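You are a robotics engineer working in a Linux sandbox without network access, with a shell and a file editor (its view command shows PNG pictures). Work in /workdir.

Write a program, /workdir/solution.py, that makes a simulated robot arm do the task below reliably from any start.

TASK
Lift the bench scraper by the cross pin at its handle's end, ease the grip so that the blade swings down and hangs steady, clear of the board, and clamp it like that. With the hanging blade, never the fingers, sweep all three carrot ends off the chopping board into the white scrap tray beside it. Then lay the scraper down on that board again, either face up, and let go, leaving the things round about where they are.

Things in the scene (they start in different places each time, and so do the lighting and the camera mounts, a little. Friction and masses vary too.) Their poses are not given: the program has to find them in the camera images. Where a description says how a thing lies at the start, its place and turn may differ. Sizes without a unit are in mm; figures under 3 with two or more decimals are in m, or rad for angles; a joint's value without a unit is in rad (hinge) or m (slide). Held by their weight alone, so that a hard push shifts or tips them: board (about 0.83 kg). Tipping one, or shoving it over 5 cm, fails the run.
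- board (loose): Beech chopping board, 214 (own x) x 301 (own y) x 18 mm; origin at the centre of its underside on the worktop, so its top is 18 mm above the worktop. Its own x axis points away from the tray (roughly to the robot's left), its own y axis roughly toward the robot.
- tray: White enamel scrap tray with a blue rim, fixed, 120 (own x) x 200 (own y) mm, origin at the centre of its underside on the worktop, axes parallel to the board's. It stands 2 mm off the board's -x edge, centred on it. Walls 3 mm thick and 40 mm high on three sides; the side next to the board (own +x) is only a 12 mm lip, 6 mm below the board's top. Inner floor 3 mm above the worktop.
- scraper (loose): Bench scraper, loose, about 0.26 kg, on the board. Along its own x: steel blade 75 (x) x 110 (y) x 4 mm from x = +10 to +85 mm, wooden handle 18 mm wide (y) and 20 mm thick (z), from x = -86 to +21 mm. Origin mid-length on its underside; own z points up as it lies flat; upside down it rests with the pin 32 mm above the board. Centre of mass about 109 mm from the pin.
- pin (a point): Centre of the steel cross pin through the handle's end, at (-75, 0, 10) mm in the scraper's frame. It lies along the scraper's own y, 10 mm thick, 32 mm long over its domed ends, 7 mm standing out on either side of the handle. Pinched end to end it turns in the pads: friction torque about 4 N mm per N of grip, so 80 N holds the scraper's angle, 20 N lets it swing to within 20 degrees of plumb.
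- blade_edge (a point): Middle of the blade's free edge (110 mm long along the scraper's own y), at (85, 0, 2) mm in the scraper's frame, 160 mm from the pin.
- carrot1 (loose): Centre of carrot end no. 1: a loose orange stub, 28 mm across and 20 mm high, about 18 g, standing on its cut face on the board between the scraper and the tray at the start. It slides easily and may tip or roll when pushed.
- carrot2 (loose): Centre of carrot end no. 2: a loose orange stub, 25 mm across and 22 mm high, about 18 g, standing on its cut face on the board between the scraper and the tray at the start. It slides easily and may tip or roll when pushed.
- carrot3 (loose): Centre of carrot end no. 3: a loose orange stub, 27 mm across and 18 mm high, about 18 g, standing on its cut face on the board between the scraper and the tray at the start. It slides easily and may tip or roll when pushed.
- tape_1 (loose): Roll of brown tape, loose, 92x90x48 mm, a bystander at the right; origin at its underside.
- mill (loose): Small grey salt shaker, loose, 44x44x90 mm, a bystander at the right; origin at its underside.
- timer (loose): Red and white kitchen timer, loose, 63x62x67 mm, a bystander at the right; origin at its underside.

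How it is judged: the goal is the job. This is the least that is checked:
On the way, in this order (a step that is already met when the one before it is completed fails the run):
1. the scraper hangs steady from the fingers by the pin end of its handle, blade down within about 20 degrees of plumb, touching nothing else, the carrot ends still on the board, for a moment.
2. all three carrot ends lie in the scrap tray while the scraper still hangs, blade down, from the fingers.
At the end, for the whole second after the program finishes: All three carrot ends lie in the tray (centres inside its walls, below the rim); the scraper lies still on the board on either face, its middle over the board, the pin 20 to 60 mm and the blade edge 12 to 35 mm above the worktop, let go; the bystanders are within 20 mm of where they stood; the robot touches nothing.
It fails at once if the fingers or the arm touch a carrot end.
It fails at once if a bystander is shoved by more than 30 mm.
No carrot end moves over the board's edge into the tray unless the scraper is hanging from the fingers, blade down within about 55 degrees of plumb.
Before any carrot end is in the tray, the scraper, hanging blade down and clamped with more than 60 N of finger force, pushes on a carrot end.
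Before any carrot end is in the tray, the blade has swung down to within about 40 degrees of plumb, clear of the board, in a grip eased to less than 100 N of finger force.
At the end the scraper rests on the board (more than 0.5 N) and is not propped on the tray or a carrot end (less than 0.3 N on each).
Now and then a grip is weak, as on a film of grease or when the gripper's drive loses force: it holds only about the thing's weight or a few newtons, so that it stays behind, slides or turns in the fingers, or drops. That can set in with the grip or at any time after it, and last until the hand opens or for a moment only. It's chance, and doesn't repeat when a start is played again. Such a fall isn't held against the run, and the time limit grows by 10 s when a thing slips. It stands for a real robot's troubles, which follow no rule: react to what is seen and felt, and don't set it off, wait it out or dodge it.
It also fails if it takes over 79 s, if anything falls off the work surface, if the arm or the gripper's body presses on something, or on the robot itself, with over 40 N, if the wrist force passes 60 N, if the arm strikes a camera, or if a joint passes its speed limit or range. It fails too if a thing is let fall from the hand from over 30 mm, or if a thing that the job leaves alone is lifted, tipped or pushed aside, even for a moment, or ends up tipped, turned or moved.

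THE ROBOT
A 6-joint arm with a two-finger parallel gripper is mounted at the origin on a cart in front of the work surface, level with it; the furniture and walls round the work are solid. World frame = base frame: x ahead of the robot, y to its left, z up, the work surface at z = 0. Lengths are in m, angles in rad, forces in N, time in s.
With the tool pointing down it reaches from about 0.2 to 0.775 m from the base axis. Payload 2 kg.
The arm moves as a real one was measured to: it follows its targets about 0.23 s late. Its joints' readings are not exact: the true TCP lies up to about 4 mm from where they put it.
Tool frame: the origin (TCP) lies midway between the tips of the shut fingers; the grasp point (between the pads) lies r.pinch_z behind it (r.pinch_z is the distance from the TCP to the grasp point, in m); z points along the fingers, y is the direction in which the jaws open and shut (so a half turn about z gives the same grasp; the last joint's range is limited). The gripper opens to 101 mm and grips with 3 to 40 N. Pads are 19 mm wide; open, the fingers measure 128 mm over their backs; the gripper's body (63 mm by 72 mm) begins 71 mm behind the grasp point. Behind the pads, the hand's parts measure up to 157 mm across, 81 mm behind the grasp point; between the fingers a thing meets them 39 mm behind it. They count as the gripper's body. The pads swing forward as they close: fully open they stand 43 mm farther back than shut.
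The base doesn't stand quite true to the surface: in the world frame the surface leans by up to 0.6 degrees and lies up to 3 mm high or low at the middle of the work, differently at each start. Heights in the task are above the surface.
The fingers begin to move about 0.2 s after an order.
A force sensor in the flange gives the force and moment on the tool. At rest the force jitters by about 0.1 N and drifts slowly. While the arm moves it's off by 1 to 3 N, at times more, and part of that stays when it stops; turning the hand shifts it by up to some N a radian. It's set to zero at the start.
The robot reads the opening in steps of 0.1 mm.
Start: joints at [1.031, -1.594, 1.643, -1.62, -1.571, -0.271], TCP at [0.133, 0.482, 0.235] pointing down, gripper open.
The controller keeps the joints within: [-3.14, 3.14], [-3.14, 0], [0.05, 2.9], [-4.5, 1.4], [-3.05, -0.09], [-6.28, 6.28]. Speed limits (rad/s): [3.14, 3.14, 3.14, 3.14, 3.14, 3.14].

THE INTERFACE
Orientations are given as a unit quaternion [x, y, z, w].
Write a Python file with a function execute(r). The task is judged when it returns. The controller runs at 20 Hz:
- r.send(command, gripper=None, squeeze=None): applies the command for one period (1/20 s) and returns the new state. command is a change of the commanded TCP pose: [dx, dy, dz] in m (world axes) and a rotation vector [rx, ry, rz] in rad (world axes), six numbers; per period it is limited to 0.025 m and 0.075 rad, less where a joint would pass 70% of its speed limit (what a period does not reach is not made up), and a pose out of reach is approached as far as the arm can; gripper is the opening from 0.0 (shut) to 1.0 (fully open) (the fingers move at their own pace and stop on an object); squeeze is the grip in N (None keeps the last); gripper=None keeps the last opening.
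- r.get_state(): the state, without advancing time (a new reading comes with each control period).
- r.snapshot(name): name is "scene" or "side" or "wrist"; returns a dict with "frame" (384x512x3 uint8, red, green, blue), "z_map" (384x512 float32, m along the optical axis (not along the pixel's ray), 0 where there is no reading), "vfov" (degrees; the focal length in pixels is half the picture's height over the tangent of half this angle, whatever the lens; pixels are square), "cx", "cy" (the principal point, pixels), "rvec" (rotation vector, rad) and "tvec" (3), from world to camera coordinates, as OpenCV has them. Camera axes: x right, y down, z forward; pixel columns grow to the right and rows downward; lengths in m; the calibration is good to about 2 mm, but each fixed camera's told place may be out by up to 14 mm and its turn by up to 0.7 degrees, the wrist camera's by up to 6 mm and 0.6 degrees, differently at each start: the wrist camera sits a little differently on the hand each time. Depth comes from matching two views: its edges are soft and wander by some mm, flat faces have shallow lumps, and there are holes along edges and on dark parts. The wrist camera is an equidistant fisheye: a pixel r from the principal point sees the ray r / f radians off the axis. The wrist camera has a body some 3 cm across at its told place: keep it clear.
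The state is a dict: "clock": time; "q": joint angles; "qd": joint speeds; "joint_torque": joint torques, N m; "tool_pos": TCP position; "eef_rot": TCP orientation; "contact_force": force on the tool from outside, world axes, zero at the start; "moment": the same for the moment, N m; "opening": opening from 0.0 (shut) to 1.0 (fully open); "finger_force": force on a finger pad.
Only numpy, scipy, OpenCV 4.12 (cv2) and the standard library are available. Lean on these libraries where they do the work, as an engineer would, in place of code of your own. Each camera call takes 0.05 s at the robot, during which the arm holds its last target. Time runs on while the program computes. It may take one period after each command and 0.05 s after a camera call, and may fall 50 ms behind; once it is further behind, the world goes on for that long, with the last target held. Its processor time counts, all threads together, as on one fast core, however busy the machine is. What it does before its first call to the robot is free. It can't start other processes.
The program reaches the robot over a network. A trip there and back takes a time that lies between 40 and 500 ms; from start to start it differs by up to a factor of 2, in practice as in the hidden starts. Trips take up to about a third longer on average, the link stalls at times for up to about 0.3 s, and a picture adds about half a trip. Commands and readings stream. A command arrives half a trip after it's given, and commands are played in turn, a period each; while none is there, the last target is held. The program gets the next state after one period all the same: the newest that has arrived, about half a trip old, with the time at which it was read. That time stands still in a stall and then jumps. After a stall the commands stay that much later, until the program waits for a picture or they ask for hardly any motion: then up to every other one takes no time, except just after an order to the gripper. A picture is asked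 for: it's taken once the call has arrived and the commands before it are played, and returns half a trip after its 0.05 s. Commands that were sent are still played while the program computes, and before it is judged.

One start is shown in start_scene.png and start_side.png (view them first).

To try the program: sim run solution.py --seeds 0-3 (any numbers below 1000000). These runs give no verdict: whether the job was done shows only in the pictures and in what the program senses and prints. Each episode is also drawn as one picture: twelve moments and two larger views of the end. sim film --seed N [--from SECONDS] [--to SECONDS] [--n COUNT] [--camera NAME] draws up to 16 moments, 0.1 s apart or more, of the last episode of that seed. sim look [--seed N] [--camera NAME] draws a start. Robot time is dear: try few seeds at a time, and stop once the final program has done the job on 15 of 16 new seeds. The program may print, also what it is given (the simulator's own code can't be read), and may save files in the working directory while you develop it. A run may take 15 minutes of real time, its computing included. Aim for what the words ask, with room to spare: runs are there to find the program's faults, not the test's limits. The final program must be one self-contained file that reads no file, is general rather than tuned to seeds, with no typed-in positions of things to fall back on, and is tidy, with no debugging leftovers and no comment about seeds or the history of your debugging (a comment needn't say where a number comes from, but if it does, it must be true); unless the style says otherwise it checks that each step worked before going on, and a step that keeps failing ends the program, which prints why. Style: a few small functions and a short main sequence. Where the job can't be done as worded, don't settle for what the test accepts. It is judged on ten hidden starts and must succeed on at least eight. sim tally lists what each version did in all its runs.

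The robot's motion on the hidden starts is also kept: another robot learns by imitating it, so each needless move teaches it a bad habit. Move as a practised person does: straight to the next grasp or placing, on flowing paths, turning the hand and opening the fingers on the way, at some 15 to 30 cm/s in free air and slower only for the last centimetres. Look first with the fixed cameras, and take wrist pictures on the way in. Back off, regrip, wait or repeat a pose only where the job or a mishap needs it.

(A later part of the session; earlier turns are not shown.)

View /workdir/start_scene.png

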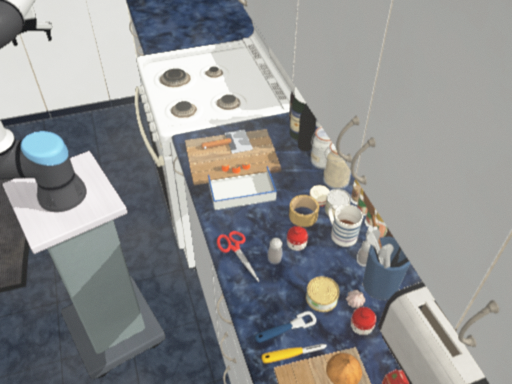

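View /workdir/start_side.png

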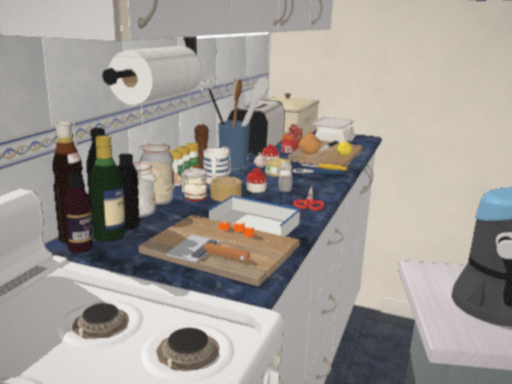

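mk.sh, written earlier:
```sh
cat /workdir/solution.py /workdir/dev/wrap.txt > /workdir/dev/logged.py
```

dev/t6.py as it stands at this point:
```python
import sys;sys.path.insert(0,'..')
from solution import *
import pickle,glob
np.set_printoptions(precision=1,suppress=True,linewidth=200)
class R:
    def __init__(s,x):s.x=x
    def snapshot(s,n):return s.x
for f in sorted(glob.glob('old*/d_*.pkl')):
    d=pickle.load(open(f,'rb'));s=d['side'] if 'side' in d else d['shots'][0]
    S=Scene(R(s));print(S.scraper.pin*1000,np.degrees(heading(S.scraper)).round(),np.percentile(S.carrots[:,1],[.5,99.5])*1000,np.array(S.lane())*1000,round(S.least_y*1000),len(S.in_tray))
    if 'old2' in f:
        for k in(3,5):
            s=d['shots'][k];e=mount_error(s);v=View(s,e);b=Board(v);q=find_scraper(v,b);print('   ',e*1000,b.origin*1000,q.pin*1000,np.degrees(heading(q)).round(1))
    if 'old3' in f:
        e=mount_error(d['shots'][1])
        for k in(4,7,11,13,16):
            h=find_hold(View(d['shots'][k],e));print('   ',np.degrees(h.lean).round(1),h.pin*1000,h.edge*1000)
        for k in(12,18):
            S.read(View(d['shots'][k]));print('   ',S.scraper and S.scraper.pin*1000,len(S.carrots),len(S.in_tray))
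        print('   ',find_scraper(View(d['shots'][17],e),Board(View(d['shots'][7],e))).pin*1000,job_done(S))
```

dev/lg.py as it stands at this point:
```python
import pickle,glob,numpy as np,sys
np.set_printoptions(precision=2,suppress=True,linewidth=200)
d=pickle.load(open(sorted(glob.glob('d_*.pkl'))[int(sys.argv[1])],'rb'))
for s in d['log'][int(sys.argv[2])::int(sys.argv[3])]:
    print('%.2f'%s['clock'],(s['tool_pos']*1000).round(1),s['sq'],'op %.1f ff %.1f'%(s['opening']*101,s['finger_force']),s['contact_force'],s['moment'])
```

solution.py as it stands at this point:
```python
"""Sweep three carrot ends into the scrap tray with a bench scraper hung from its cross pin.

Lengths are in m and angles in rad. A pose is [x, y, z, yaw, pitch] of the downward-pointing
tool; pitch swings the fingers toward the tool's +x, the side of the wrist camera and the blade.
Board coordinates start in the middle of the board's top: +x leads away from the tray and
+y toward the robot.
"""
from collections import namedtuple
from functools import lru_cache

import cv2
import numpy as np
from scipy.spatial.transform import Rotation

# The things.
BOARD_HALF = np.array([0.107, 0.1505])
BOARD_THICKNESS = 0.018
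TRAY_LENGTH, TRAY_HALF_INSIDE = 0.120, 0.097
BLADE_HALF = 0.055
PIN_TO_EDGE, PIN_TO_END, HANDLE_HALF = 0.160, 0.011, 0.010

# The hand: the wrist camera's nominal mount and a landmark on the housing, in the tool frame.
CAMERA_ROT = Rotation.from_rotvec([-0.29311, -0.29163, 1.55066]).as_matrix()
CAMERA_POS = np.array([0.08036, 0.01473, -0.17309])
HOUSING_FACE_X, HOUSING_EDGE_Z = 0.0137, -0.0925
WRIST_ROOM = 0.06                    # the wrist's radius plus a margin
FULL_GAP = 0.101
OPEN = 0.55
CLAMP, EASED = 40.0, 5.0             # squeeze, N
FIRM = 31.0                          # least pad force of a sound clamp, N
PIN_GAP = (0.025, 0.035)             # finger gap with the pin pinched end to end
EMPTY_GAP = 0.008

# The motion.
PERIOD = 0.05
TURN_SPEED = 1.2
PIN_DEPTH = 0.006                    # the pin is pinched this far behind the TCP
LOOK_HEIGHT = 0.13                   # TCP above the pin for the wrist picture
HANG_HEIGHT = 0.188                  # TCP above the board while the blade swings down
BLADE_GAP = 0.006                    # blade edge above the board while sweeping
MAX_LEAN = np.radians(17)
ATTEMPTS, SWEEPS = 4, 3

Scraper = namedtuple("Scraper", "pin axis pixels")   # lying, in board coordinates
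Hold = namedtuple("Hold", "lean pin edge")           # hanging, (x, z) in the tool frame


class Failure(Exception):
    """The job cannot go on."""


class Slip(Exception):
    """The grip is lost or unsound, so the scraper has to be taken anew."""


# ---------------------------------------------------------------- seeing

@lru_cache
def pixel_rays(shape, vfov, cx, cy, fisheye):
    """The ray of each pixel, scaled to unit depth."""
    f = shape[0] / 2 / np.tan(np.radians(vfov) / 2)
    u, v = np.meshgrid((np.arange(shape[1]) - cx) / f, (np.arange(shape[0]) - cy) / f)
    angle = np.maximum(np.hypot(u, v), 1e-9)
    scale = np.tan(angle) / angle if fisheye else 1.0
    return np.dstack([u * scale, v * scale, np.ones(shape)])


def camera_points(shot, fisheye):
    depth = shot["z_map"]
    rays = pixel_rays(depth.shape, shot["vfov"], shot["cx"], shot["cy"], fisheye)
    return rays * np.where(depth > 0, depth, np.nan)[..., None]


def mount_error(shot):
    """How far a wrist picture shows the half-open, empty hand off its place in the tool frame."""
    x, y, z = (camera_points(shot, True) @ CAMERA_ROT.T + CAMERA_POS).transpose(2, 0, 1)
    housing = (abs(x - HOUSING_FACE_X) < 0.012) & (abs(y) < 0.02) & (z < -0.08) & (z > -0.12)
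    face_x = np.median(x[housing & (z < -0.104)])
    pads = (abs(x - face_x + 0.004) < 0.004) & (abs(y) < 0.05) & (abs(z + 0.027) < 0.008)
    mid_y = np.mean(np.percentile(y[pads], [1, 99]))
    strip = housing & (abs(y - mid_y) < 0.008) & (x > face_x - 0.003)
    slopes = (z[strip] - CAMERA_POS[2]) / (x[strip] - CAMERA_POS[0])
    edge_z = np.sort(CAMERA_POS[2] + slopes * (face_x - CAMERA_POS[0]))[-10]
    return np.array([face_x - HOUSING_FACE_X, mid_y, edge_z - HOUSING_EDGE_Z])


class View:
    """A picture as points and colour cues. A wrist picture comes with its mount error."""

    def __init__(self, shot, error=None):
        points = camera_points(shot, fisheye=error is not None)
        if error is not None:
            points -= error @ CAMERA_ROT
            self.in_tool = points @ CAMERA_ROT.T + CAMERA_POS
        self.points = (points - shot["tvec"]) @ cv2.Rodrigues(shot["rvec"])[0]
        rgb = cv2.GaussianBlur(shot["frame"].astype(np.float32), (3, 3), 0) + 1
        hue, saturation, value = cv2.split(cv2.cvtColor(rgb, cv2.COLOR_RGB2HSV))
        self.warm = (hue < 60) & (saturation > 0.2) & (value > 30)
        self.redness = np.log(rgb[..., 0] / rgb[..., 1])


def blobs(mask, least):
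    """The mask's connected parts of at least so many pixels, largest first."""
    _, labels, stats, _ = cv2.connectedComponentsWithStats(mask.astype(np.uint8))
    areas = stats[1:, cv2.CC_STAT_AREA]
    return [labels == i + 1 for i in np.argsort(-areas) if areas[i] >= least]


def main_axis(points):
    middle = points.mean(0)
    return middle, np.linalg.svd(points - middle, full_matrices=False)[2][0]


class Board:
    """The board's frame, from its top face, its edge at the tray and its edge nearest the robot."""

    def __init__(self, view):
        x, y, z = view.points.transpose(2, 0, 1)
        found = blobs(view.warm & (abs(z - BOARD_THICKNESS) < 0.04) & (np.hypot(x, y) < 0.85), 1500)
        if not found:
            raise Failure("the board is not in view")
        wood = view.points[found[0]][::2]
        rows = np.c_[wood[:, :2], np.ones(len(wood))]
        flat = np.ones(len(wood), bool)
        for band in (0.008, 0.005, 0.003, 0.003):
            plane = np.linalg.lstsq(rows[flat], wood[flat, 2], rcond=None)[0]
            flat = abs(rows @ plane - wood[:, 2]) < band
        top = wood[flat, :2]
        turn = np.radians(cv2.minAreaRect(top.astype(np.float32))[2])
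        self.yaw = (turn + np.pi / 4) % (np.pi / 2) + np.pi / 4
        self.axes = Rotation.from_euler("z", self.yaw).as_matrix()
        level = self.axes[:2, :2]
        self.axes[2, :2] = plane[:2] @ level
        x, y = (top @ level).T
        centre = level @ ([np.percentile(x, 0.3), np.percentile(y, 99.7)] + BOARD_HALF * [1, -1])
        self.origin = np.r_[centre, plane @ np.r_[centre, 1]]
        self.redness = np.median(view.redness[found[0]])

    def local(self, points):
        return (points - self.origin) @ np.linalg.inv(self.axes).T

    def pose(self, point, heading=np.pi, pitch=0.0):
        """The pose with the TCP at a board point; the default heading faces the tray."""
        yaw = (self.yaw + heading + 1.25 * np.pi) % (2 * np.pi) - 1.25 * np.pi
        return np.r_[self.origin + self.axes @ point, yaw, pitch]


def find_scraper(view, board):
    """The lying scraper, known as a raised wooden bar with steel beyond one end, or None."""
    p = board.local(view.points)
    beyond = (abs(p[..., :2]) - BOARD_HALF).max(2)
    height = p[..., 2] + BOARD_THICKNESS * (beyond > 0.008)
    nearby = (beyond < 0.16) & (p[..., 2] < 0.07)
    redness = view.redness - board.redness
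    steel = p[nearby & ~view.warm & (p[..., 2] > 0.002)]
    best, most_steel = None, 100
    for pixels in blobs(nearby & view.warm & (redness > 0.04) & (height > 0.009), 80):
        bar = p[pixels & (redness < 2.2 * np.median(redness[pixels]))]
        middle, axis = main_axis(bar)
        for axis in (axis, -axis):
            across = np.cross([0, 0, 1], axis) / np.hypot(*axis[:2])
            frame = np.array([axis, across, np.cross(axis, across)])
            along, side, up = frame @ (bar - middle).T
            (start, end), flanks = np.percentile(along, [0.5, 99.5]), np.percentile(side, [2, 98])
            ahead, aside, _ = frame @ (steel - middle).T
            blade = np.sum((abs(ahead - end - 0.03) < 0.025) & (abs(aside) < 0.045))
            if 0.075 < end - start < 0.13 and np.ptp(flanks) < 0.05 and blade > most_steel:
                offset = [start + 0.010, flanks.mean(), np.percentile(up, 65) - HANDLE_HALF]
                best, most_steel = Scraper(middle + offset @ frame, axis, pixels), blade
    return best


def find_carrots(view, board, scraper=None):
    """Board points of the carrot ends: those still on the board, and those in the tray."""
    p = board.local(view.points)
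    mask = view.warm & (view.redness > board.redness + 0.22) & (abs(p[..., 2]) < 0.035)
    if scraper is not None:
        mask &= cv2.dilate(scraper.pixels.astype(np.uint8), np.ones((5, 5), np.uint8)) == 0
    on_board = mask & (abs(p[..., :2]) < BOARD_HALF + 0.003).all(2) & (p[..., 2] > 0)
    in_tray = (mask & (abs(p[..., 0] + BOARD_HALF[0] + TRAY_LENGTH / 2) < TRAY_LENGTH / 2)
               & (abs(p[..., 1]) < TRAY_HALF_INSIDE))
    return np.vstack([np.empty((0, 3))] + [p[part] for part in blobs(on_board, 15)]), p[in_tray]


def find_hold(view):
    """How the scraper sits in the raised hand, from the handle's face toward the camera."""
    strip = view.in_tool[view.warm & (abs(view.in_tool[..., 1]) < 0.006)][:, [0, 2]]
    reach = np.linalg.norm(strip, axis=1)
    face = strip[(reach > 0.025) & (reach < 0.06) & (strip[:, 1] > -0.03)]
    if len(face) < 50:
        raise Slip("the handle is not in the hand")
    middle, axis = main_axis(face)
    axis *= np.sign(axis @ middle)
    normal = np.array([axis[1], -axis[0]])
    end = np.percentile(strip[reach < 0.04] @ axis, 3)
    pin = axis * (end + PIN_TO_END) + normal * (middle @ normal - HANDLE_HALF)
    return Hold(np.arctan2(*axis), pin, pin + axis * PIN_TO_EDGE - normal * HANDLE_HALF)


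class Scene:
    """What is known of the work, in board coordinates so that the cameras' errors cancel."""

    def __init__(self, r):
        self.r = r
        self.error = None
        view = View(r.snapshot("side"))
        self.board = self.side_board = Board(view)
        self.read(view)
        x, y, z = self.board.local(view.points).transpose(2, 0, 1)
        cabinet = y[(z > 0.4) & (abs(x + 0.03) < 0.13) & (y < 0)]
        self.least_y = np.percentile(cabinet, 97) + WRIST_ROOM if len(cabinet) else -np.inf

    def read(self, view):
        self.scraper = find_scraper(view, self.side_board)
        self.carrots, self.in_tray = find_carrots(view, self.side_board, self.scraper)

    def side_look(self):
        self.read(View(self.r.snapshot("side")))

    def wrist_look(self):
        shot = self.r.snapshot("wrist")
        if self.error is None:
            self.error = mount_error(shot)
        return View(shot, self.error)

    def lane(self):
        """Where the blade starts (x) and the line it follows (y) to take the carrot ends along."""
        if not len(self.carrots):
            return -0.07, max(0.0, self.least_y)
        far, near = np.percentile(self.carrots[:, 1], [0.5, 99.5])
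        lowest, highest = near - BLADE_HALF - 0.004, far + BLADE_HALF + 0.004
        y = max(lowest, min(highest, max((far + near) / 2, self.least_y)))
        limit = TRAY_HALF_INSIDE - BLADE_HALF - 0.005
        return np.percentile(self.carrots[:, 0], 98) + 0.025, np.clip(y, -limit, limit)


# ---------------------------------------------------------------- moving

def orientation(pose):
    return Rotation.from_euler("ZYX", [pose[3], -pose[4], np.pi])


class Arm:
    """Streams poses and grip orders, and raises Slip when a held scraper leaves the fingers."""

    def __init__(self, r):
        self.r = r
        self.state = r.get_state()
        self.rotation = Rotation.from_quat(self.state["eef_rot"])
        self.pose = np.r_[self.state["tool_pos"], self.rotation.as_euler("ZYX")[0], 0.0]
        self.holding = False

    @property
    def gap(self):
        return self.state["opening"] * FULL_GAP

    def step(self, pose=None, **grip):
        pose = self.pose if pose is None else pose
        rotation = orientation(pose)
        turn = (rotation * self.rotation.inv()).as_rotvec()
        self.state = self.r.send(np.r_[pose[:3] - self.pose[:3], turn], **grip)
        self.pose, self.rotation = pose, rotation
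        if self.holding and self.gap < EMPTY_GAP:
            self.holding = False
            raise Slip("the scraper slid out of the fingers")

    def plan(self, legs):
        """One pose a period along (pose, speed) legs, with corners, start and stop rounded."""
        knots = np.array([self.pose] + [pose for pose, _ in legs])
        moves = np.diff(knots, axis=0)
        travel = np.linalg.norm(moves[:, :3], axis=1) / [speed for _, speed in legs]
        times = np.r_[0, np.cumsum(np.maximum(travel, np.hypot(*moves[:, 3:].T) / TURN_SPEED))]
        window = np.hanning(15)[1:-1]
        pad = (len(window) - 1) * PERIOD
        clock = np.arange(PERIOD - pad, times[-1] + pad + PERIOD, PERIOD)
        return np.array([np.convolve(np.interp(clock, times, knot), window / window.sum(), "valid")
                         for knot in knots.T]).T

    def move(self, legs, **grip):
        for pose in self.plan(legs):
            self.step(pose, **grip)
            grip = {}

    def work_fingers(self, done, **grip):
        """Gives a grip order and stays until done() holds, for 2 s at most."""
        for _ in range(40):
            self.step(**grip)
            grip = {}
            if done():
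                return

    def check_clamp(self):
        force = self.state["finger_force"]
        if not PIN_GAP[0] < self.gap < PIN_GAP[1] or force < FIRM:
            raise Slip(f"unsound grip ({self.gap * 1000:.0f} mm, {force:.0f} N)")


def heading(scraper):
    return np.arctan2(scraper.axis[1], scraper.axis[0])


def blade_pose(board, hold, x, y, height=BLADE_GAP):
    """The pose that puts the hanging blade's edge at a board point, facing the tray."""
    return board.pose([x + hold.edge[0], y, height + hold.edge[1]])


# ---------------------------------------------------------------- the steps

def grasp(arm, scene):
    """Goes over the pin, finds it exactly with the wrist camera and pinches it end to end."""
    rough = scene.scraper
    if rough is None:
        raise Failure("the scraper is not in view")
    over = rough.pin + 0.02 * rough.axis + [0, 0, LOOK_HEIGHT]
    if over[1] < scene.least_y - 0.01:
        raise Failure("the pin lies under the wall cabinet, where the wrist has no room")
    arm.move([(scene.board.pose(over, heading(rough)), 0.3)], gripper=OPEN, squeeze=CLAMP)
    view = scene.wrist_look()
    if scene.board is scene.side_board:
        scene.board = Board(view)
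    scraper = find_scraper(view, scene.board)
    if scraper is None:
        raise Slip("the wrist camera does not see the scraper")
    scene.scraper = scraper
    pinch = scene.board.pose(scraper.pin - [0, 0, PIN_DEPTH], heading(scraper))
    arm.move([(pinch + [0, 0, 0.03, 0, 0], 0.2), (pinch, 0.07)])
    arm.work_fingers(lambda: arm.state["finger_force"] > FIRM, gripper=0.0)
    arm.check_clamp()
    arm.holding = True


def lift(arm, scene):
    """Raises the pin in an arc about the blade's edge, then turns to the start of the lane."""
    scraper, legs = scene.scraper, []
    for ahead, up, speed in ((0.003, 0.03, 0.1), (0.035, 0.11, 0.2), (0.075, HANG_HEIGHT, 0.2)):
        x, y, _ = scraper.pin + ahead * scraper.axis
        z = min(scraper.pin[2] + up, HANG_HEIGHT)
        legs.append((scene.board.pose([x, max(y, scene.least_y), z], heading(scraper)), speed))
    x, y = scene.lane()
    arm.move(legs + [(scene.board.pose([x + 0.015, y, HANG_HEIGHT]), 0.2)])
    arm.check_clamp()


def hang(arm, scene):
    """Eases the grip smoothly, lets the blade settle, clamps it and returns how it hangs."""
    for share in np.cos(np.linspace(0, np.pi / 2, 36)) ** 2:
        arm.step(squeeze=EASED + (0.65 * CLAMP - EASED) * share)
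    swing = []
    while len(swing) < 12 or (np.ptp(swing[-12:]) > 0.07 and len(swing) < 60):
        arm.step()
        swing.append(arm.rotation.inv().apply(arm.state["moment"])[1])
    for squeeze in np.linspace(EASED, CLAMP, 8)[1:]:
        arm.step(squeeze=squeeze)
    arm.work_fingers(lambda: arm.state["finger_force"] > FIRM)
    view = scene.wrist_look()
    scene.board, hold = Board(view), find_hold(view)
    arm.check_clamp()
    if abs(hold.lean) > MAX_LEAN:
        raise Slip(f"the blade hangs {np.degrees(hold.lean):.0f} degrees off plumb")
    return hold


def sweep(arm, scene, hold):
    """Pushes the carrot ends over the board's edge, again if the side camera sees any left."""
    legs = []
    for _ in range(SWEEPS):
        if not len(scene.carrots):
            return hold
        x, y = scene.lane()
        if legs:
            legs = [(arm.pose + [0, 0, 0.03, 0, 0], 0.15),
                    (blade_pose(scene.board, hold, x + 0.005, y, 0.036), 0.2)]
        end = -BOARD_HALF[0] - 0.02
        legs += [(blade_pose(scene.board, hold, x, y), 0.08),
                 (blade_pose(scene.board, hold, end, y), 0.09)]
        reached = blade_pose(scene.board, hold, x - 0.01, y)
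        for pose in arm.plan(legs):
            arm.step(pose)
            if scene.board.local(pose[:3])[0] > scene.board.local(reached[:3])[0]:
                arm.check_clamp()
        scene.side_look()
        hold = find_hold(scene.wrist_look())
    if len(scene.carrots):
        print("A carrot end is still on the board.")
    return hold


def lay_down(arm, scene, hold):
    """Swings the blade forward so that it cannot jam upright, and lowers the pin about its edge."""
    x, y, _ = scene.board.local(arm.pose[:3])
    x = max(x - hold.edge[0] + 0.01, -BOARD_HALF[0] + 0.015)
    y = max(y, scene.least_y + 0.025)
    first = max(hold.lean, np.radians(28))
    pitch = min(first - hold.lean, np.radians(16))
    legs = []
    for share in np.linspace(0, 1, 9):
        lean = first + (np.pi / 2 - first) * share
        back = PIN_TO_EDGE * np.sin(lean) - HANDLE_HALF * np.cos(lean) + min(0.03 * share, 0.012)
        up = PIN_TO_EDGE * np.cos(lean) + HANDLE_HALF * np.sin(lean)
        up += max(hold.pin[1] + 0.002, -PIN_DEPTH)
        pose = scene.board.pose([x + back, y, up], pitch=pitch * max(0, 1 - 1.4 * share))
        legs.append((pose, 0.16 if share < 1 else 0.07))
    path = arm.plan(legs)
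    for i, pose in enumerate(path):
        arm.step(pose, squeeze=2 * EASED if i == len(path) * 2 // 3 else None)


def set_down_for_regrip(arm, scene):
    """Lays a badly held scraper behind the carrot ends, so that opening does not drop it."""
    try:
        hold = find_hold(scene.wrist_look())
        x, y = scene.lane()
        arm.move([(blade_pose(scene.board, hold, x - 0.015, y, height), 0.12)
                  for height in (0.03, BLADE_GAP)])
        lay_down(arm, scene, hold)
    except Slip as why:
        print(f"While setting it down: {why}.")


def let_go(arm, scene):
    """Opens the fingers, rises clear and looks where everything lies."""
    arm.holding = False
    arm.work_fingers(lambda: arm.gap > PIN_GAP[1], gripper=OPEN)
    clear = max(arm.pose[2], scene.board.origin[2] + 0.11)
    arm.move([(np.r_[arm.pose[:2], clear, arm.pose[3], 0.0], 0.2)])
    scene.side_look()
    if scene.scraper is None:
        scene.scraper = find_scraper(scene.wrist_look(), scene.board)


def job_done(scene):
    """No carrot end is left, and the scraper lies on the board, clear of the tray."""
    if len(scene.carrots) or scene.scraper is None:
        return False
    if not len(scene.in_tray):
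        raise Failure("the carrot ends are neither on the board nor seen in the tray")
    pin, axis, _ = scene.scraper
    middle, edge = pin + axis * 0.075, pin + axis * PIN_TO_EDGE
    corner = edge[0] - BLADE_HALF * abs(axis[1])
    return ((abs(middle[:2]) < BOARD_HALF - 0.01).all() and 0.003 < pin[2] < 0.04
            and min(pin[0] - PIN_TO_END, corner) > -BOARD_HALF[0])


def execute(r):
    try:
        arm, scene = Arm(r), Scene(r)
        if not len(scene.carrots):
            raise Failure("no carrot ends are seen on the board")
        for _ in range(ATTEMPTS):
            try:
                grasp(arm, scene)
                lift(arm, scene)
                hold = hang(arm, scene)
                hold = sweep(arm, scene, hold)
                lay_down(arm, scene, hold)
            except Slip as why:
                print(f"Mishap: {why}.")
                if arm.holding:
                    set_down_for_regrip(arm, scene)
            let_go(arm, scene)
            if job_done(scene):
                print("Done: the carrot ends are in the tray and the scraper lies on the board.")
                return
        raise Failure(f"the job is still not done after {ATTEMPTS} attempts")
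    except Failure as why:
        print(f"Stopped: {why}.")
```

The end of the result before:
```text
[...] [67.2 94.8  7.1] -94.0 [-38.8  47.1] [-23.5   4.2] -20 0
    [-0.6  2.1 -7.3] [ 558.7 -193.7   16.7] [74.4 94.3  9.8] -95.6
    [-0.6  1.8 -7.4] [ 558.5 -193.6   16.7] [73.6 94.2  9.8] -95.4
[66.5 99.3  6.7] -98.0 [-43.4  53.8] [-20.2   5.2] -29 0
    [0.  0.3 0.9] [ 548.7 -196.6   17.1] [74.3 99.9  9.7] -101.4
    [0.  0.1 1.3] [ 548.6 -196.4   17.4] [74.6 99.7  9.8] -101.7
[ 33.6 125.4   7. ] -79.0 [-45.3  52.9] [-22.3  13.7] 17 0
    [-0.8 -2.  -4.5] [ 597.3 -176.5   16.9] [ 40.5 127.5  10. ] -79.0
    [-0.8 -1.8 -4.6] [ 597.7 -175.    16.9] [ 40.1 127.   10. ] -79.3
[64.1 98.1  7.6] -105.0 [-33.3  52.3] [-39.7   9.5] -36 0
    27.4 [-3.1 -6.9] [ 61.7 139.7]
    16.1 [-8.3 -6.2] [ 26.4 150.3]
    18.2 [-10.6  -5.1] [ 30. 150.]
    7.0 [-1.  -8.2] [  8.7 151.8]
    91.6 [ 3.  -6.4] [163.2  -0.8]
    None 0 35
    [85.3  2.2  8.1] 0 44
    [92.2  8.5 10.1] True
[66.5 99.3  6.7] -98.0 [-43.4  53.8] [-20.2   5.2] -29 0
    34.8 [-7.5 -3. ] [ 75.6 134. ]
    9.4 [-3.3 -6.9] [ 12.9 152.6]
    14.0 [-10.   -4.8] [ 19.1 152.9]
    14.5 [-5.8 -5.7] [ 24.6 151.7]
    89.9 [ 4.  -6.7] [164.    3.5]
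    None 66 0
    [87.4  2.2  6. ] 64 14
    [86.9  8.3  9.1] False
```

```bash
cd /workdir/dev; cat > t7.py <<'E'
import sys;sys.path.insert(0,'..')
from solution import *
import pickle,glob
np.set_printoptions(precision=1,suppress=True,linewidth=200)
rows=[]
for f in sorted(glob.glob('old3/d_*.pkl')):
    d=pickle.load(open(f,'rb'));b=Board(View(d['shots'][0]));row=[]
    for k in (12,18):
        s=d['shots'][k];v=View(s);p=b.local(v.points);c,t=find_carrots(v,b,find_scraper(v,b))
        m=v.warm&(v.redness>b.redness+.22)&(abs(p[...,1])<.1)&(p[...,0]>-.2)&(p[...,0]<-.05)&(p[...,2]<.035)
        for q in blobs(m,5): print(k,q.sum(),np.percentile(p[q],[10,50,90],axis=0).T.ravel()*1000)
        w=np.argwhere(np.linalg.norm(p-[-.08,0,0],axis=2)<.03).mean(0).astype(int);sl=np.s_[w[0]-35:w[0]+25,w[1]-45:w[1]+45]
        row.append(cv2.resize(s['frame'][sl][...,::-1],None,fx=6,fy=6,interpolation=0))
    row.append(cv2.resize(d['shots'][13]['frame'][:180,120:390,::-1],(540,360)))
    rows.append(np.hstack(row))
cv2.imwrite('a.png',np.vstack(rows))
E
python3 t7.py
```

View /workdir/dev/a.png

```text
12 35 [-145.6 -138.2 -125.2  -25.1  -17.6  -11.5   -9.3   -5.5   -3.2]
18 29 [-142.7 -137.6 -128.4  -25.8  -17.4  -12.6   -9.4   -5.2   -3.3]
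18 9 [-164.5 -161.9 -157.6   16.1   20.7   23.4   -6.    -3.4    0.1]
18 6 [-167.8 -163.7 -153.8   52.6   53.9   55.8   -5.8   -3.2    1.1]
12 65 [-74.4 -60.  -53.4  67.4  78.1  85.6   2.1   7.   11.1]
18 62 [-74.3 -59.8 -54.4  68.1  77.4  85.1   1.7   6.1   9.8]
18 10 [-149.  -146.6 -143.9  -36.2  -32.9  -28.7   -4.9   -0.1    4.6]
```

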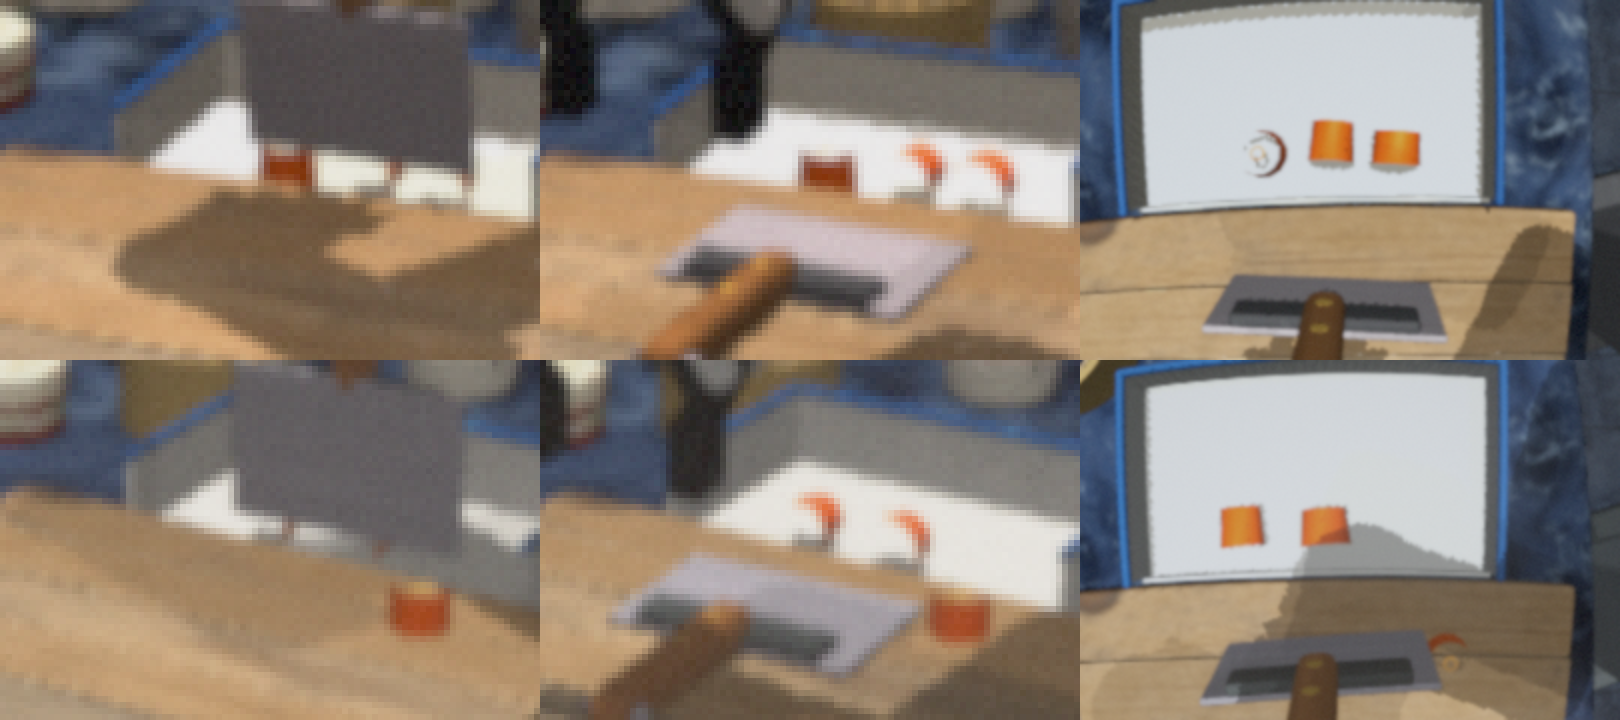

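```bash
cd /workdir; python3 - <<'E'
s=open('solution.py').read()
def rep(a,b):
    global s
    assert s.count(a)==1,a
    s=s.replace(a,b)
rep('''    middle, axis = main_axis(face)
    axis *= np.sign(axis @ middle)
''','''    axis, middle = cv2.fitLine(face.astype(np.float32), cv2.DIST_WELSCH, 0.002, 1e-5, 1e-3).reshape(2, 2)
    axis *= np.sign(axis @ middle)
''')
rep('''def main_axis(points):
    middle = points.mean(0)
    return middle, np.linalg.svd(points - middle, full_matrices=False)[2][0]


''','')
rep('''        middle, axis = main_axis(bar)
        for axis in (axis, -axis):
''','''        middle = bar.mean(0)
        line = np.linalg.svd(bar - middle, full_matrices=False)[2][0]
        for axis in (line, -line):
''')
rep('''"""Board points of the carrot ends: those still on the board, and those in the tray."""''','''"""Board points of the carrot ends on the board, and whether any shows in the tray."""''')
rep('''    return np.vstack([np.empty((0, 3))] + [p[part] for part in blobs(on_board, 15)]), p[in_tray]
''','''    parts = [p[part] for part in blobs(on_board, 15)]
    return np.vstack([np.empty((0, 3))] + parts), in_tray.sum() >= 5
''')
rep('''        self.error = None
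''','''        self.error = None
        self.seen_in_tray = False
''')
rep('''        self.carrots, self.in_tray = find_carrots(view, self.side_board, self.scraper)
''','''        self.carrots, in_tray = find_carrots(view, self.side_board, self.scraper)
        self.seen_in_tray |= in_tray

    def add_carrots(self, wrist_view):
        """Tipped carrot ends show better from above than from the side."""
        carrots, in_tray = find_carrots(wrist_view, self.board)
        self.carrots = np.vstack([self.carrots, carrots])
        self.seen_in_tray |= in_tray
''')
rep('''        hold = find_hold(scene.wrist_look())
    if len(scene.carrots):
        print("A carrot end is still on the board.")
    return hold
''','''        view = scene.wrist_look()
        scene.add_carrots(view)
        hold = find_hold(view)
    return hold
''')
rep('''            return hold
        x, y = scene.lane()
        if legs''','''            break
        x, y = scene.lane()
        if legs''')
rep("again if the side camera sees any left","again if the cameras see any left")
rep("not len(scene.in_tray)","not scene.seen_in_tray")
open('solution.py','w').write(s)
E
cd dev; sed -i 's/len(scene.in_tray)/scene.seen_in_tray/' wrap.txt; sed -i 's/len(S.in_tray)/S.seen_in_tray/' t6.py; python3 t6.py | tail -18; sh mk.sh; cd ..; sim run dev/logged.py --seeds 5-7
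```

```text
[64.1 98.1  7.6] -105.0 [-33.3  52.3] [-39.7   9.5] -36 False
    24.4 [-0.8 -8.2] [ 56.3 141.6]
    7.5 [-0.8 -8.4] [ 10.2 151.5]
    6.5 [-0.6 -8.3] [  7.6 151.8]
    6.9 [-0.9 -8.3] [  8.5 151.8]
    89.4 [ 2.7 -8. ] [162.6   3.6]
    None 0 True
    [85.3  2.2  8.1] 0 True
    [92.2  8.5 10.1] True
[66.5 99.3  6.7] -98.0 [-43.4  53.8] [-20.2   5.2] -29 False
    24.8 [-0.4 -8.3] [ 57.6 141.2]
    5.6 [ 0.2 -7.6] [  5.9 152.6]
    3.2 [-0.5 -7.3] [ -1.5 153. ]
    8.2 [-0.3 -7.2] [ 12.6 152.6]
    89.5 [ 4.  -7.3] [163.9   4.1]
    None 66 False
    [87.4  2.2  6. ] 64 True
    [86.9  8.3  9.1] False
seed 5: ran (21.86 s, 0.17 s of it while the program computed)
  peaks (forces smoothed over 0.04 s; joint_speed as a share of its limit): {'wrist_N': 10.27, 'joint_speed': 0.34}
  printed:
    grasp    0.1-5.7 Fz -1.4..18.0 gap 28.8 ff 34 pin [69.4 98.9 10.1] head -106 lane [-39.7   9.5] least -36
    lift     5.7-8.5 Fz -3.9..10.2 gap 28.4 ff 36
    hang     8.5-13.9 Fz -3.0..-1.6 gap 28.6 ff 33 lean 7.7 pin [-2.1 -4.4]
    sweep    13.9-16.3 Fz -3.5..-1.0 gap 28.3 ff 37 lean 5.3 pin [-2.2 -4.5] left 0 tray 1
    lay_down 16.3-18.8 Fz -2.8..2.2 gap 30.3 ff 10
    let_go   18.8-20.5 Fz -1.4..1.1 gap 55.6 ff 0 pin [75.9  3.9  7.1] head 178 left 0 tray 1
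    Done: the carrot ends are in the tray and the scraper lies on the board.
    /workdir/dev/d_217858948.pkl
seed 6: ran (22.47 s, 0.1 s of it while the program computed)
  peaks (forces smoothed over 0.04 s; joint_speed as a share of its limit): {'wrist_N': 13.39, 'joint_speed': 0.35}
  printed:
    grasp    0.2-5.6 Fz -2.8..20.5 gap 28.8 ff 34 pin [73.1 95.  10. ] head -95 lane [-23.5   4.2] least -20
    lift     5.6-8.7 Fz -4.5..11.2 gap 28.4 ff 36
    hang     8.7-14.1 Fz -3.1..-1.4 gap 28.6 ff 33 lean 10.9 pin [-2.9 -3.5]
    sweep    14.1-16.7 Fz -3.6..-0.9 gap 28.3 ff 37 lean 4.9 pin [-3.  -3.5] left 0 tray 1
    lay_down 16.7-19.2 Fz -3.2..13.6 gap 30.3 ff 10
    let_go   19.2-21.1 Fz -1.2..1.0 gap 55.6 ff 0 pin [84.7  1.   7.1] head 179 left 0 tray 1
    Done: the carrot ends are in the tray and the scraper lies on the board.
    /workdir/dev/d_217853136.pkl
seed 7: ran (22.57 s, 0.06 s of it while the program computed)
  peaks (forces smoothed over 0.04 s; joint_speed as a share of its limit): {'wrist_N': 10.3, 'joint_speed': 0.36}
  printed:
    grasp    0.1-5.6 Fz -3.1..18.2 gap 28.8 ff 34 pin [ 40.7 127.9   9.8] head -79 lane [-22.3  13.7] least 17
    lift     5.6-8.9 Fz -4.2..10.3 gap 28.4 ff 36
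    hang     8.9-14.4 Fz -3.2..-2.3 gap 28.6 ff 33 lean 10.0 pin [-1.2 -3.9]
    sweep    14.4-16.9 Fz -4.5..-1.1 gap 28.3 ff 37 lean 4.9 pin [-1.2 -4. ] left 0 tray 1
    lay_down 16.9-19.4 Fz -3.9..4.1 gap 30.3 ff 10
    let_go   19.4-21.2 Fz -1.7..1.3 gap 55.6 ff 0 pin [76.7 38.4  8.8] head 175 left 0 tray 1
    Done: the carrot ends are in the tray and the scraper lies on the board.
    /workdir/dev/d_217860613.pkl
seed 5 drawn, picture: /workdir/pics/film_25_5.png
seed 6 drawn, picture: /workdir/pics/film_25_6.png
seed 7 drawn, picture: /workdir/pics/film_25_7.png
3 run
```

```bash
cd /workdir/dev; mkdir -p r1; mv d_*.pkl r1; cat ../solution.py > touch.py; cat >> touch.py <<'E'

def execute(r):
    arm,scene=Arm(r),Scene(r); s=scene.scraper
    arm.move([(scene.board.pose(s.pin+.02*s.axis+[0,0,.13],heading(s)),.3)],gripper=OPEN)
    v=scene.wrist_look(); b=Board(v); s=find_scraper(v,b)
    spot=np.array([-.01,.11,.006])
    arm.move([(b.pose(spot,heading(s)),.15)],gripper=.285)
    for i in range(8): arm.step()
    f0=arm.state['contact_force'][2]; out=[]
    for i in range(70):
        arm.step(arm.pose-[0,0,.0002,0,0]); f=arm.state['contact_force'][2]-f0
        out.append('%.1f:%.0f'%(b.local(arm.state['tool_pos'])[2]*1000,f))
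        if f>6: break
    print(arm.gap,out[-8:])
    arm.move([(arm.pose+[0,0,.04,0,0],.1)])
E
cd ..; sim run dev/touch.py --seeds 5-7 | grep -v drawn; cd dev; sed -i "s/glob.glob('d_\*.pkl')/glob.glob(sys.argv[4] if len(sys.argv)>4 else 'd_*.pkl')/" lg.py; python3 lg.py 0 92 1 'r1/d*' | head -24
cat > pl.py <<'E'
import pickle,glob,numpy as np,sys,cv2
from scipy.spatial.transform import Rotation
fs=sorted(glob.glob(sys.argv[1]))[:4];im=np.full((400*len(fs),1900,3),255,'u1')
for j,f in enumerate(fs):
    d=pickle.load(open(f,'rb'));L=d['log'];t=np.array([s['clock'] for s in L])*100-400
    M=np.array([Rotation.from_quat(s['eef_rot']).inv().apply(s['moment'])[1] for s in L]);M-=np.median(M)
    for y,c in((200+M*500,(0,0,0)),([390-s['finger_force']*3 for s in L],(0,0,255)),([390-s['tool_pos'][2]*1500 for s in L],(255,0,0)),([100-s['contact_force'][2]*5 for s in L],(0,160,0))):
        cv2.polylines(im,[np.c_[t,np.array(y)+400*j].astype('i4')],False,c)
im[::5,::100]=128
cv2.imwrite('a.png',im)
E
python3 pl.py 'r1/d*'
```

View /workdir/dev/a.png

```text
seed 5: ran (9.32 s)
  peaks (forces smoothed over 0.04 s; joint_speed as a share of its limit): {'wrist_N': 21.35, 'joint_speed': 0.28}
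  printed:
    0.028827083333333333 ['2.9:1', '2.7:1', '2.5:1', '2.3:1', '2.1:1', '1.9:0', '1.7:2', '1.6:8']
seed 6: ran (9.57 s)
  peaks (forces smoothed over 0.04 s; joint_speed as a share of its limit): {'wrist_N': 25.72, 'joint_speed': 0.26}
  printed:
    0.028827083333333333 ['2.3:-1', '2.2:-1', '2.0:-1', '1.8:-0', '1.5:-1', '1.4:-1', '1.2:4', '1.1:8']
seed 7: ran (9.39 s)
  peaks (forces smoothed over 0.04 s; joint_speed as a share of its limit): {'wrist_N': 23.46, 'joint_speed': 0.25}
  printed:
    0.028827083333333333 ['2.6:1', '2.4:1', '2.2:0', '2.0:1', '1.7:0', '1.6:0', '1.4:6', '1.4:10']
3 run
5.16 [485.9 -99.9  24.6] None op 55.6 ff 0.0 [ 1.59 -4.06 -0.12] [-0.15 -0.02  0.15]
5.21 [485.9 -99.9  23.6] None op 55.6 ff 0.0 [ 1.19 -4.14  0.01] [-0.14 -0.02  0.13]
5.26 [485.9 -99.9  22.9] None op 55.6 ff 0.0 [ 1.36 -4.05 -0.15] [-0.14 -0.02  0.16]
5.31 [485.9 -99.9  22.5] None op 55.6 ff 0.0 [ 1.35 -3.97  0.13] [-0.13 -0.02  0.14]
5.36 [485.9 -99.9  22.1] None op 55.6 ff 0.0 [ 1.42 -3.95 -0.07] [-0.13 -0.02  0.14]
5.41 [485.9 -99.9  21.9] None op 52.6 ff 0.0 [ 0.98 -3.89  0.18] [-0.14 -0.03  0.14]
5.46 [485.9 -99.9  21.8] None op 46.3 ff 0.0 [ 1.16 -4.06  0.55] [-0.13 -0.02  0.14]
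5.51 [485.9 -99.9  21.7] None op 39.9 ff 0.0 [ 0.95 -4.18  0.48] [-0.15 -0.03  0.14]
5.55 [485.9 -99.9  21.6] None op 34.6 ff 0.0 [ 1.11 -3.99  0.68] [-0.14 -0.03  0.14]
5.61 [ 486.  -100.    21.9] None op 28.8 ff 33.9 [-4.07 -1.61 20.46] [0.59 1.63 0.15]
5.66 [ 486.2 -100.1   22.1] None op 28.7 ff 34.1 [-1.08 -3.19 11.02] [0.24 0.85 0.15]
5.70 [ 486.2 -100.1   22.1] None op 28.7 ff 34.1 [-1.47 -2.7  10.9 ] [0.24 0.84 0.15]
5.77 [ 486.2 -100.1   22.1] None op 28.7 ff 34.1 [-1.21 -2.99 11.25] [0.22 0.85 0.15]
5.80 [ 486.2 -100.1   22.1] None op 28.7 ff 34.1 [-1.23 -3.17 10.84] [0.23 0.85 0.16]
5.86 [ 486.2 -100.1   22.1] None op 28.7 ff 34.1 [-1.07 -2.77 10.69] [0.22 0.81 0.15]
5.91 [ 486.2 -100.1   22.2] None op 28.6 ff 34.3 [-0.63 -3.15  9.74] [0.15 0.67 0.15]
5.96 [ 486.2 -100.    22.2] None op 28.6 ff 34.8 [ 0.58 -3.65  6.4 ] [-0.03  0.26  0.16]
6.01 [ 486.2 -100.    22.3] None op 28.4 ff 35.9 [ 2.07 -4.21 -0.09] [-0.2  -0.23  0.15]
6.05 [486.  -99.9  22.6] None op 28.4 ff 36.0 [ 1.55 -3.99 -0.6 ] [-0.17 -0.12  0.14]
6.09 [486.  -99.9  23.1] None op 28.4 ff 36.0 [ 1.4  -4.53 -0.  ] [-0.17 -0.13  0.14]
6.17 [486.1 -99.9  25.1] None op 28.4 ff 36.0 [ 1.69 -4.15 -1.5 ] [-0.16 -0.13  0.16]
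6.21 [ 486.2 -100.    26.7] None op 28.4 ff 36.0 [ 1.17 -3.9  -0.56] [-0.15 -0.14  0.15]
6.27 [ 486.5 -100.    29.7] None op 28.4 ff 36.0 [ 1.38 -3.84 -0.52] [-0.14 -0.12  0.15]
6.31 [ 486.7 -100.2   32.3] None op 28.4 ff 36.0 [ 1.28 -4.15 -1.79] [-0.13 -0.1   0.15]
Traceback (most recent call last):
  File "/workdir/dev/lg.py", line 5, in <module>
    print('%.2f'%s['clock'],(s['tool_pos']*1000).round(1),s['sq'],'op %.1f ff %.1f'%(s['opening']*101,s['finger_force']),s['contact_force'],s['moment'])
    ~~~~~^^^^^^^^^^^^^^^^^^^^^^^^^^^^^^^^^^^^^^^^^^^^^^^^^^^^^^^^^^^^^^^^^^^^^^^^^^^^^^^^^^^^^^^^^^^^^^^^^^^^^^^^^^^^^^^^^^^^^^^^^^^^^^^^^^^^^^^^^^^^^^^
BrokenPipeError: [Errno 32] Broken pipe
```

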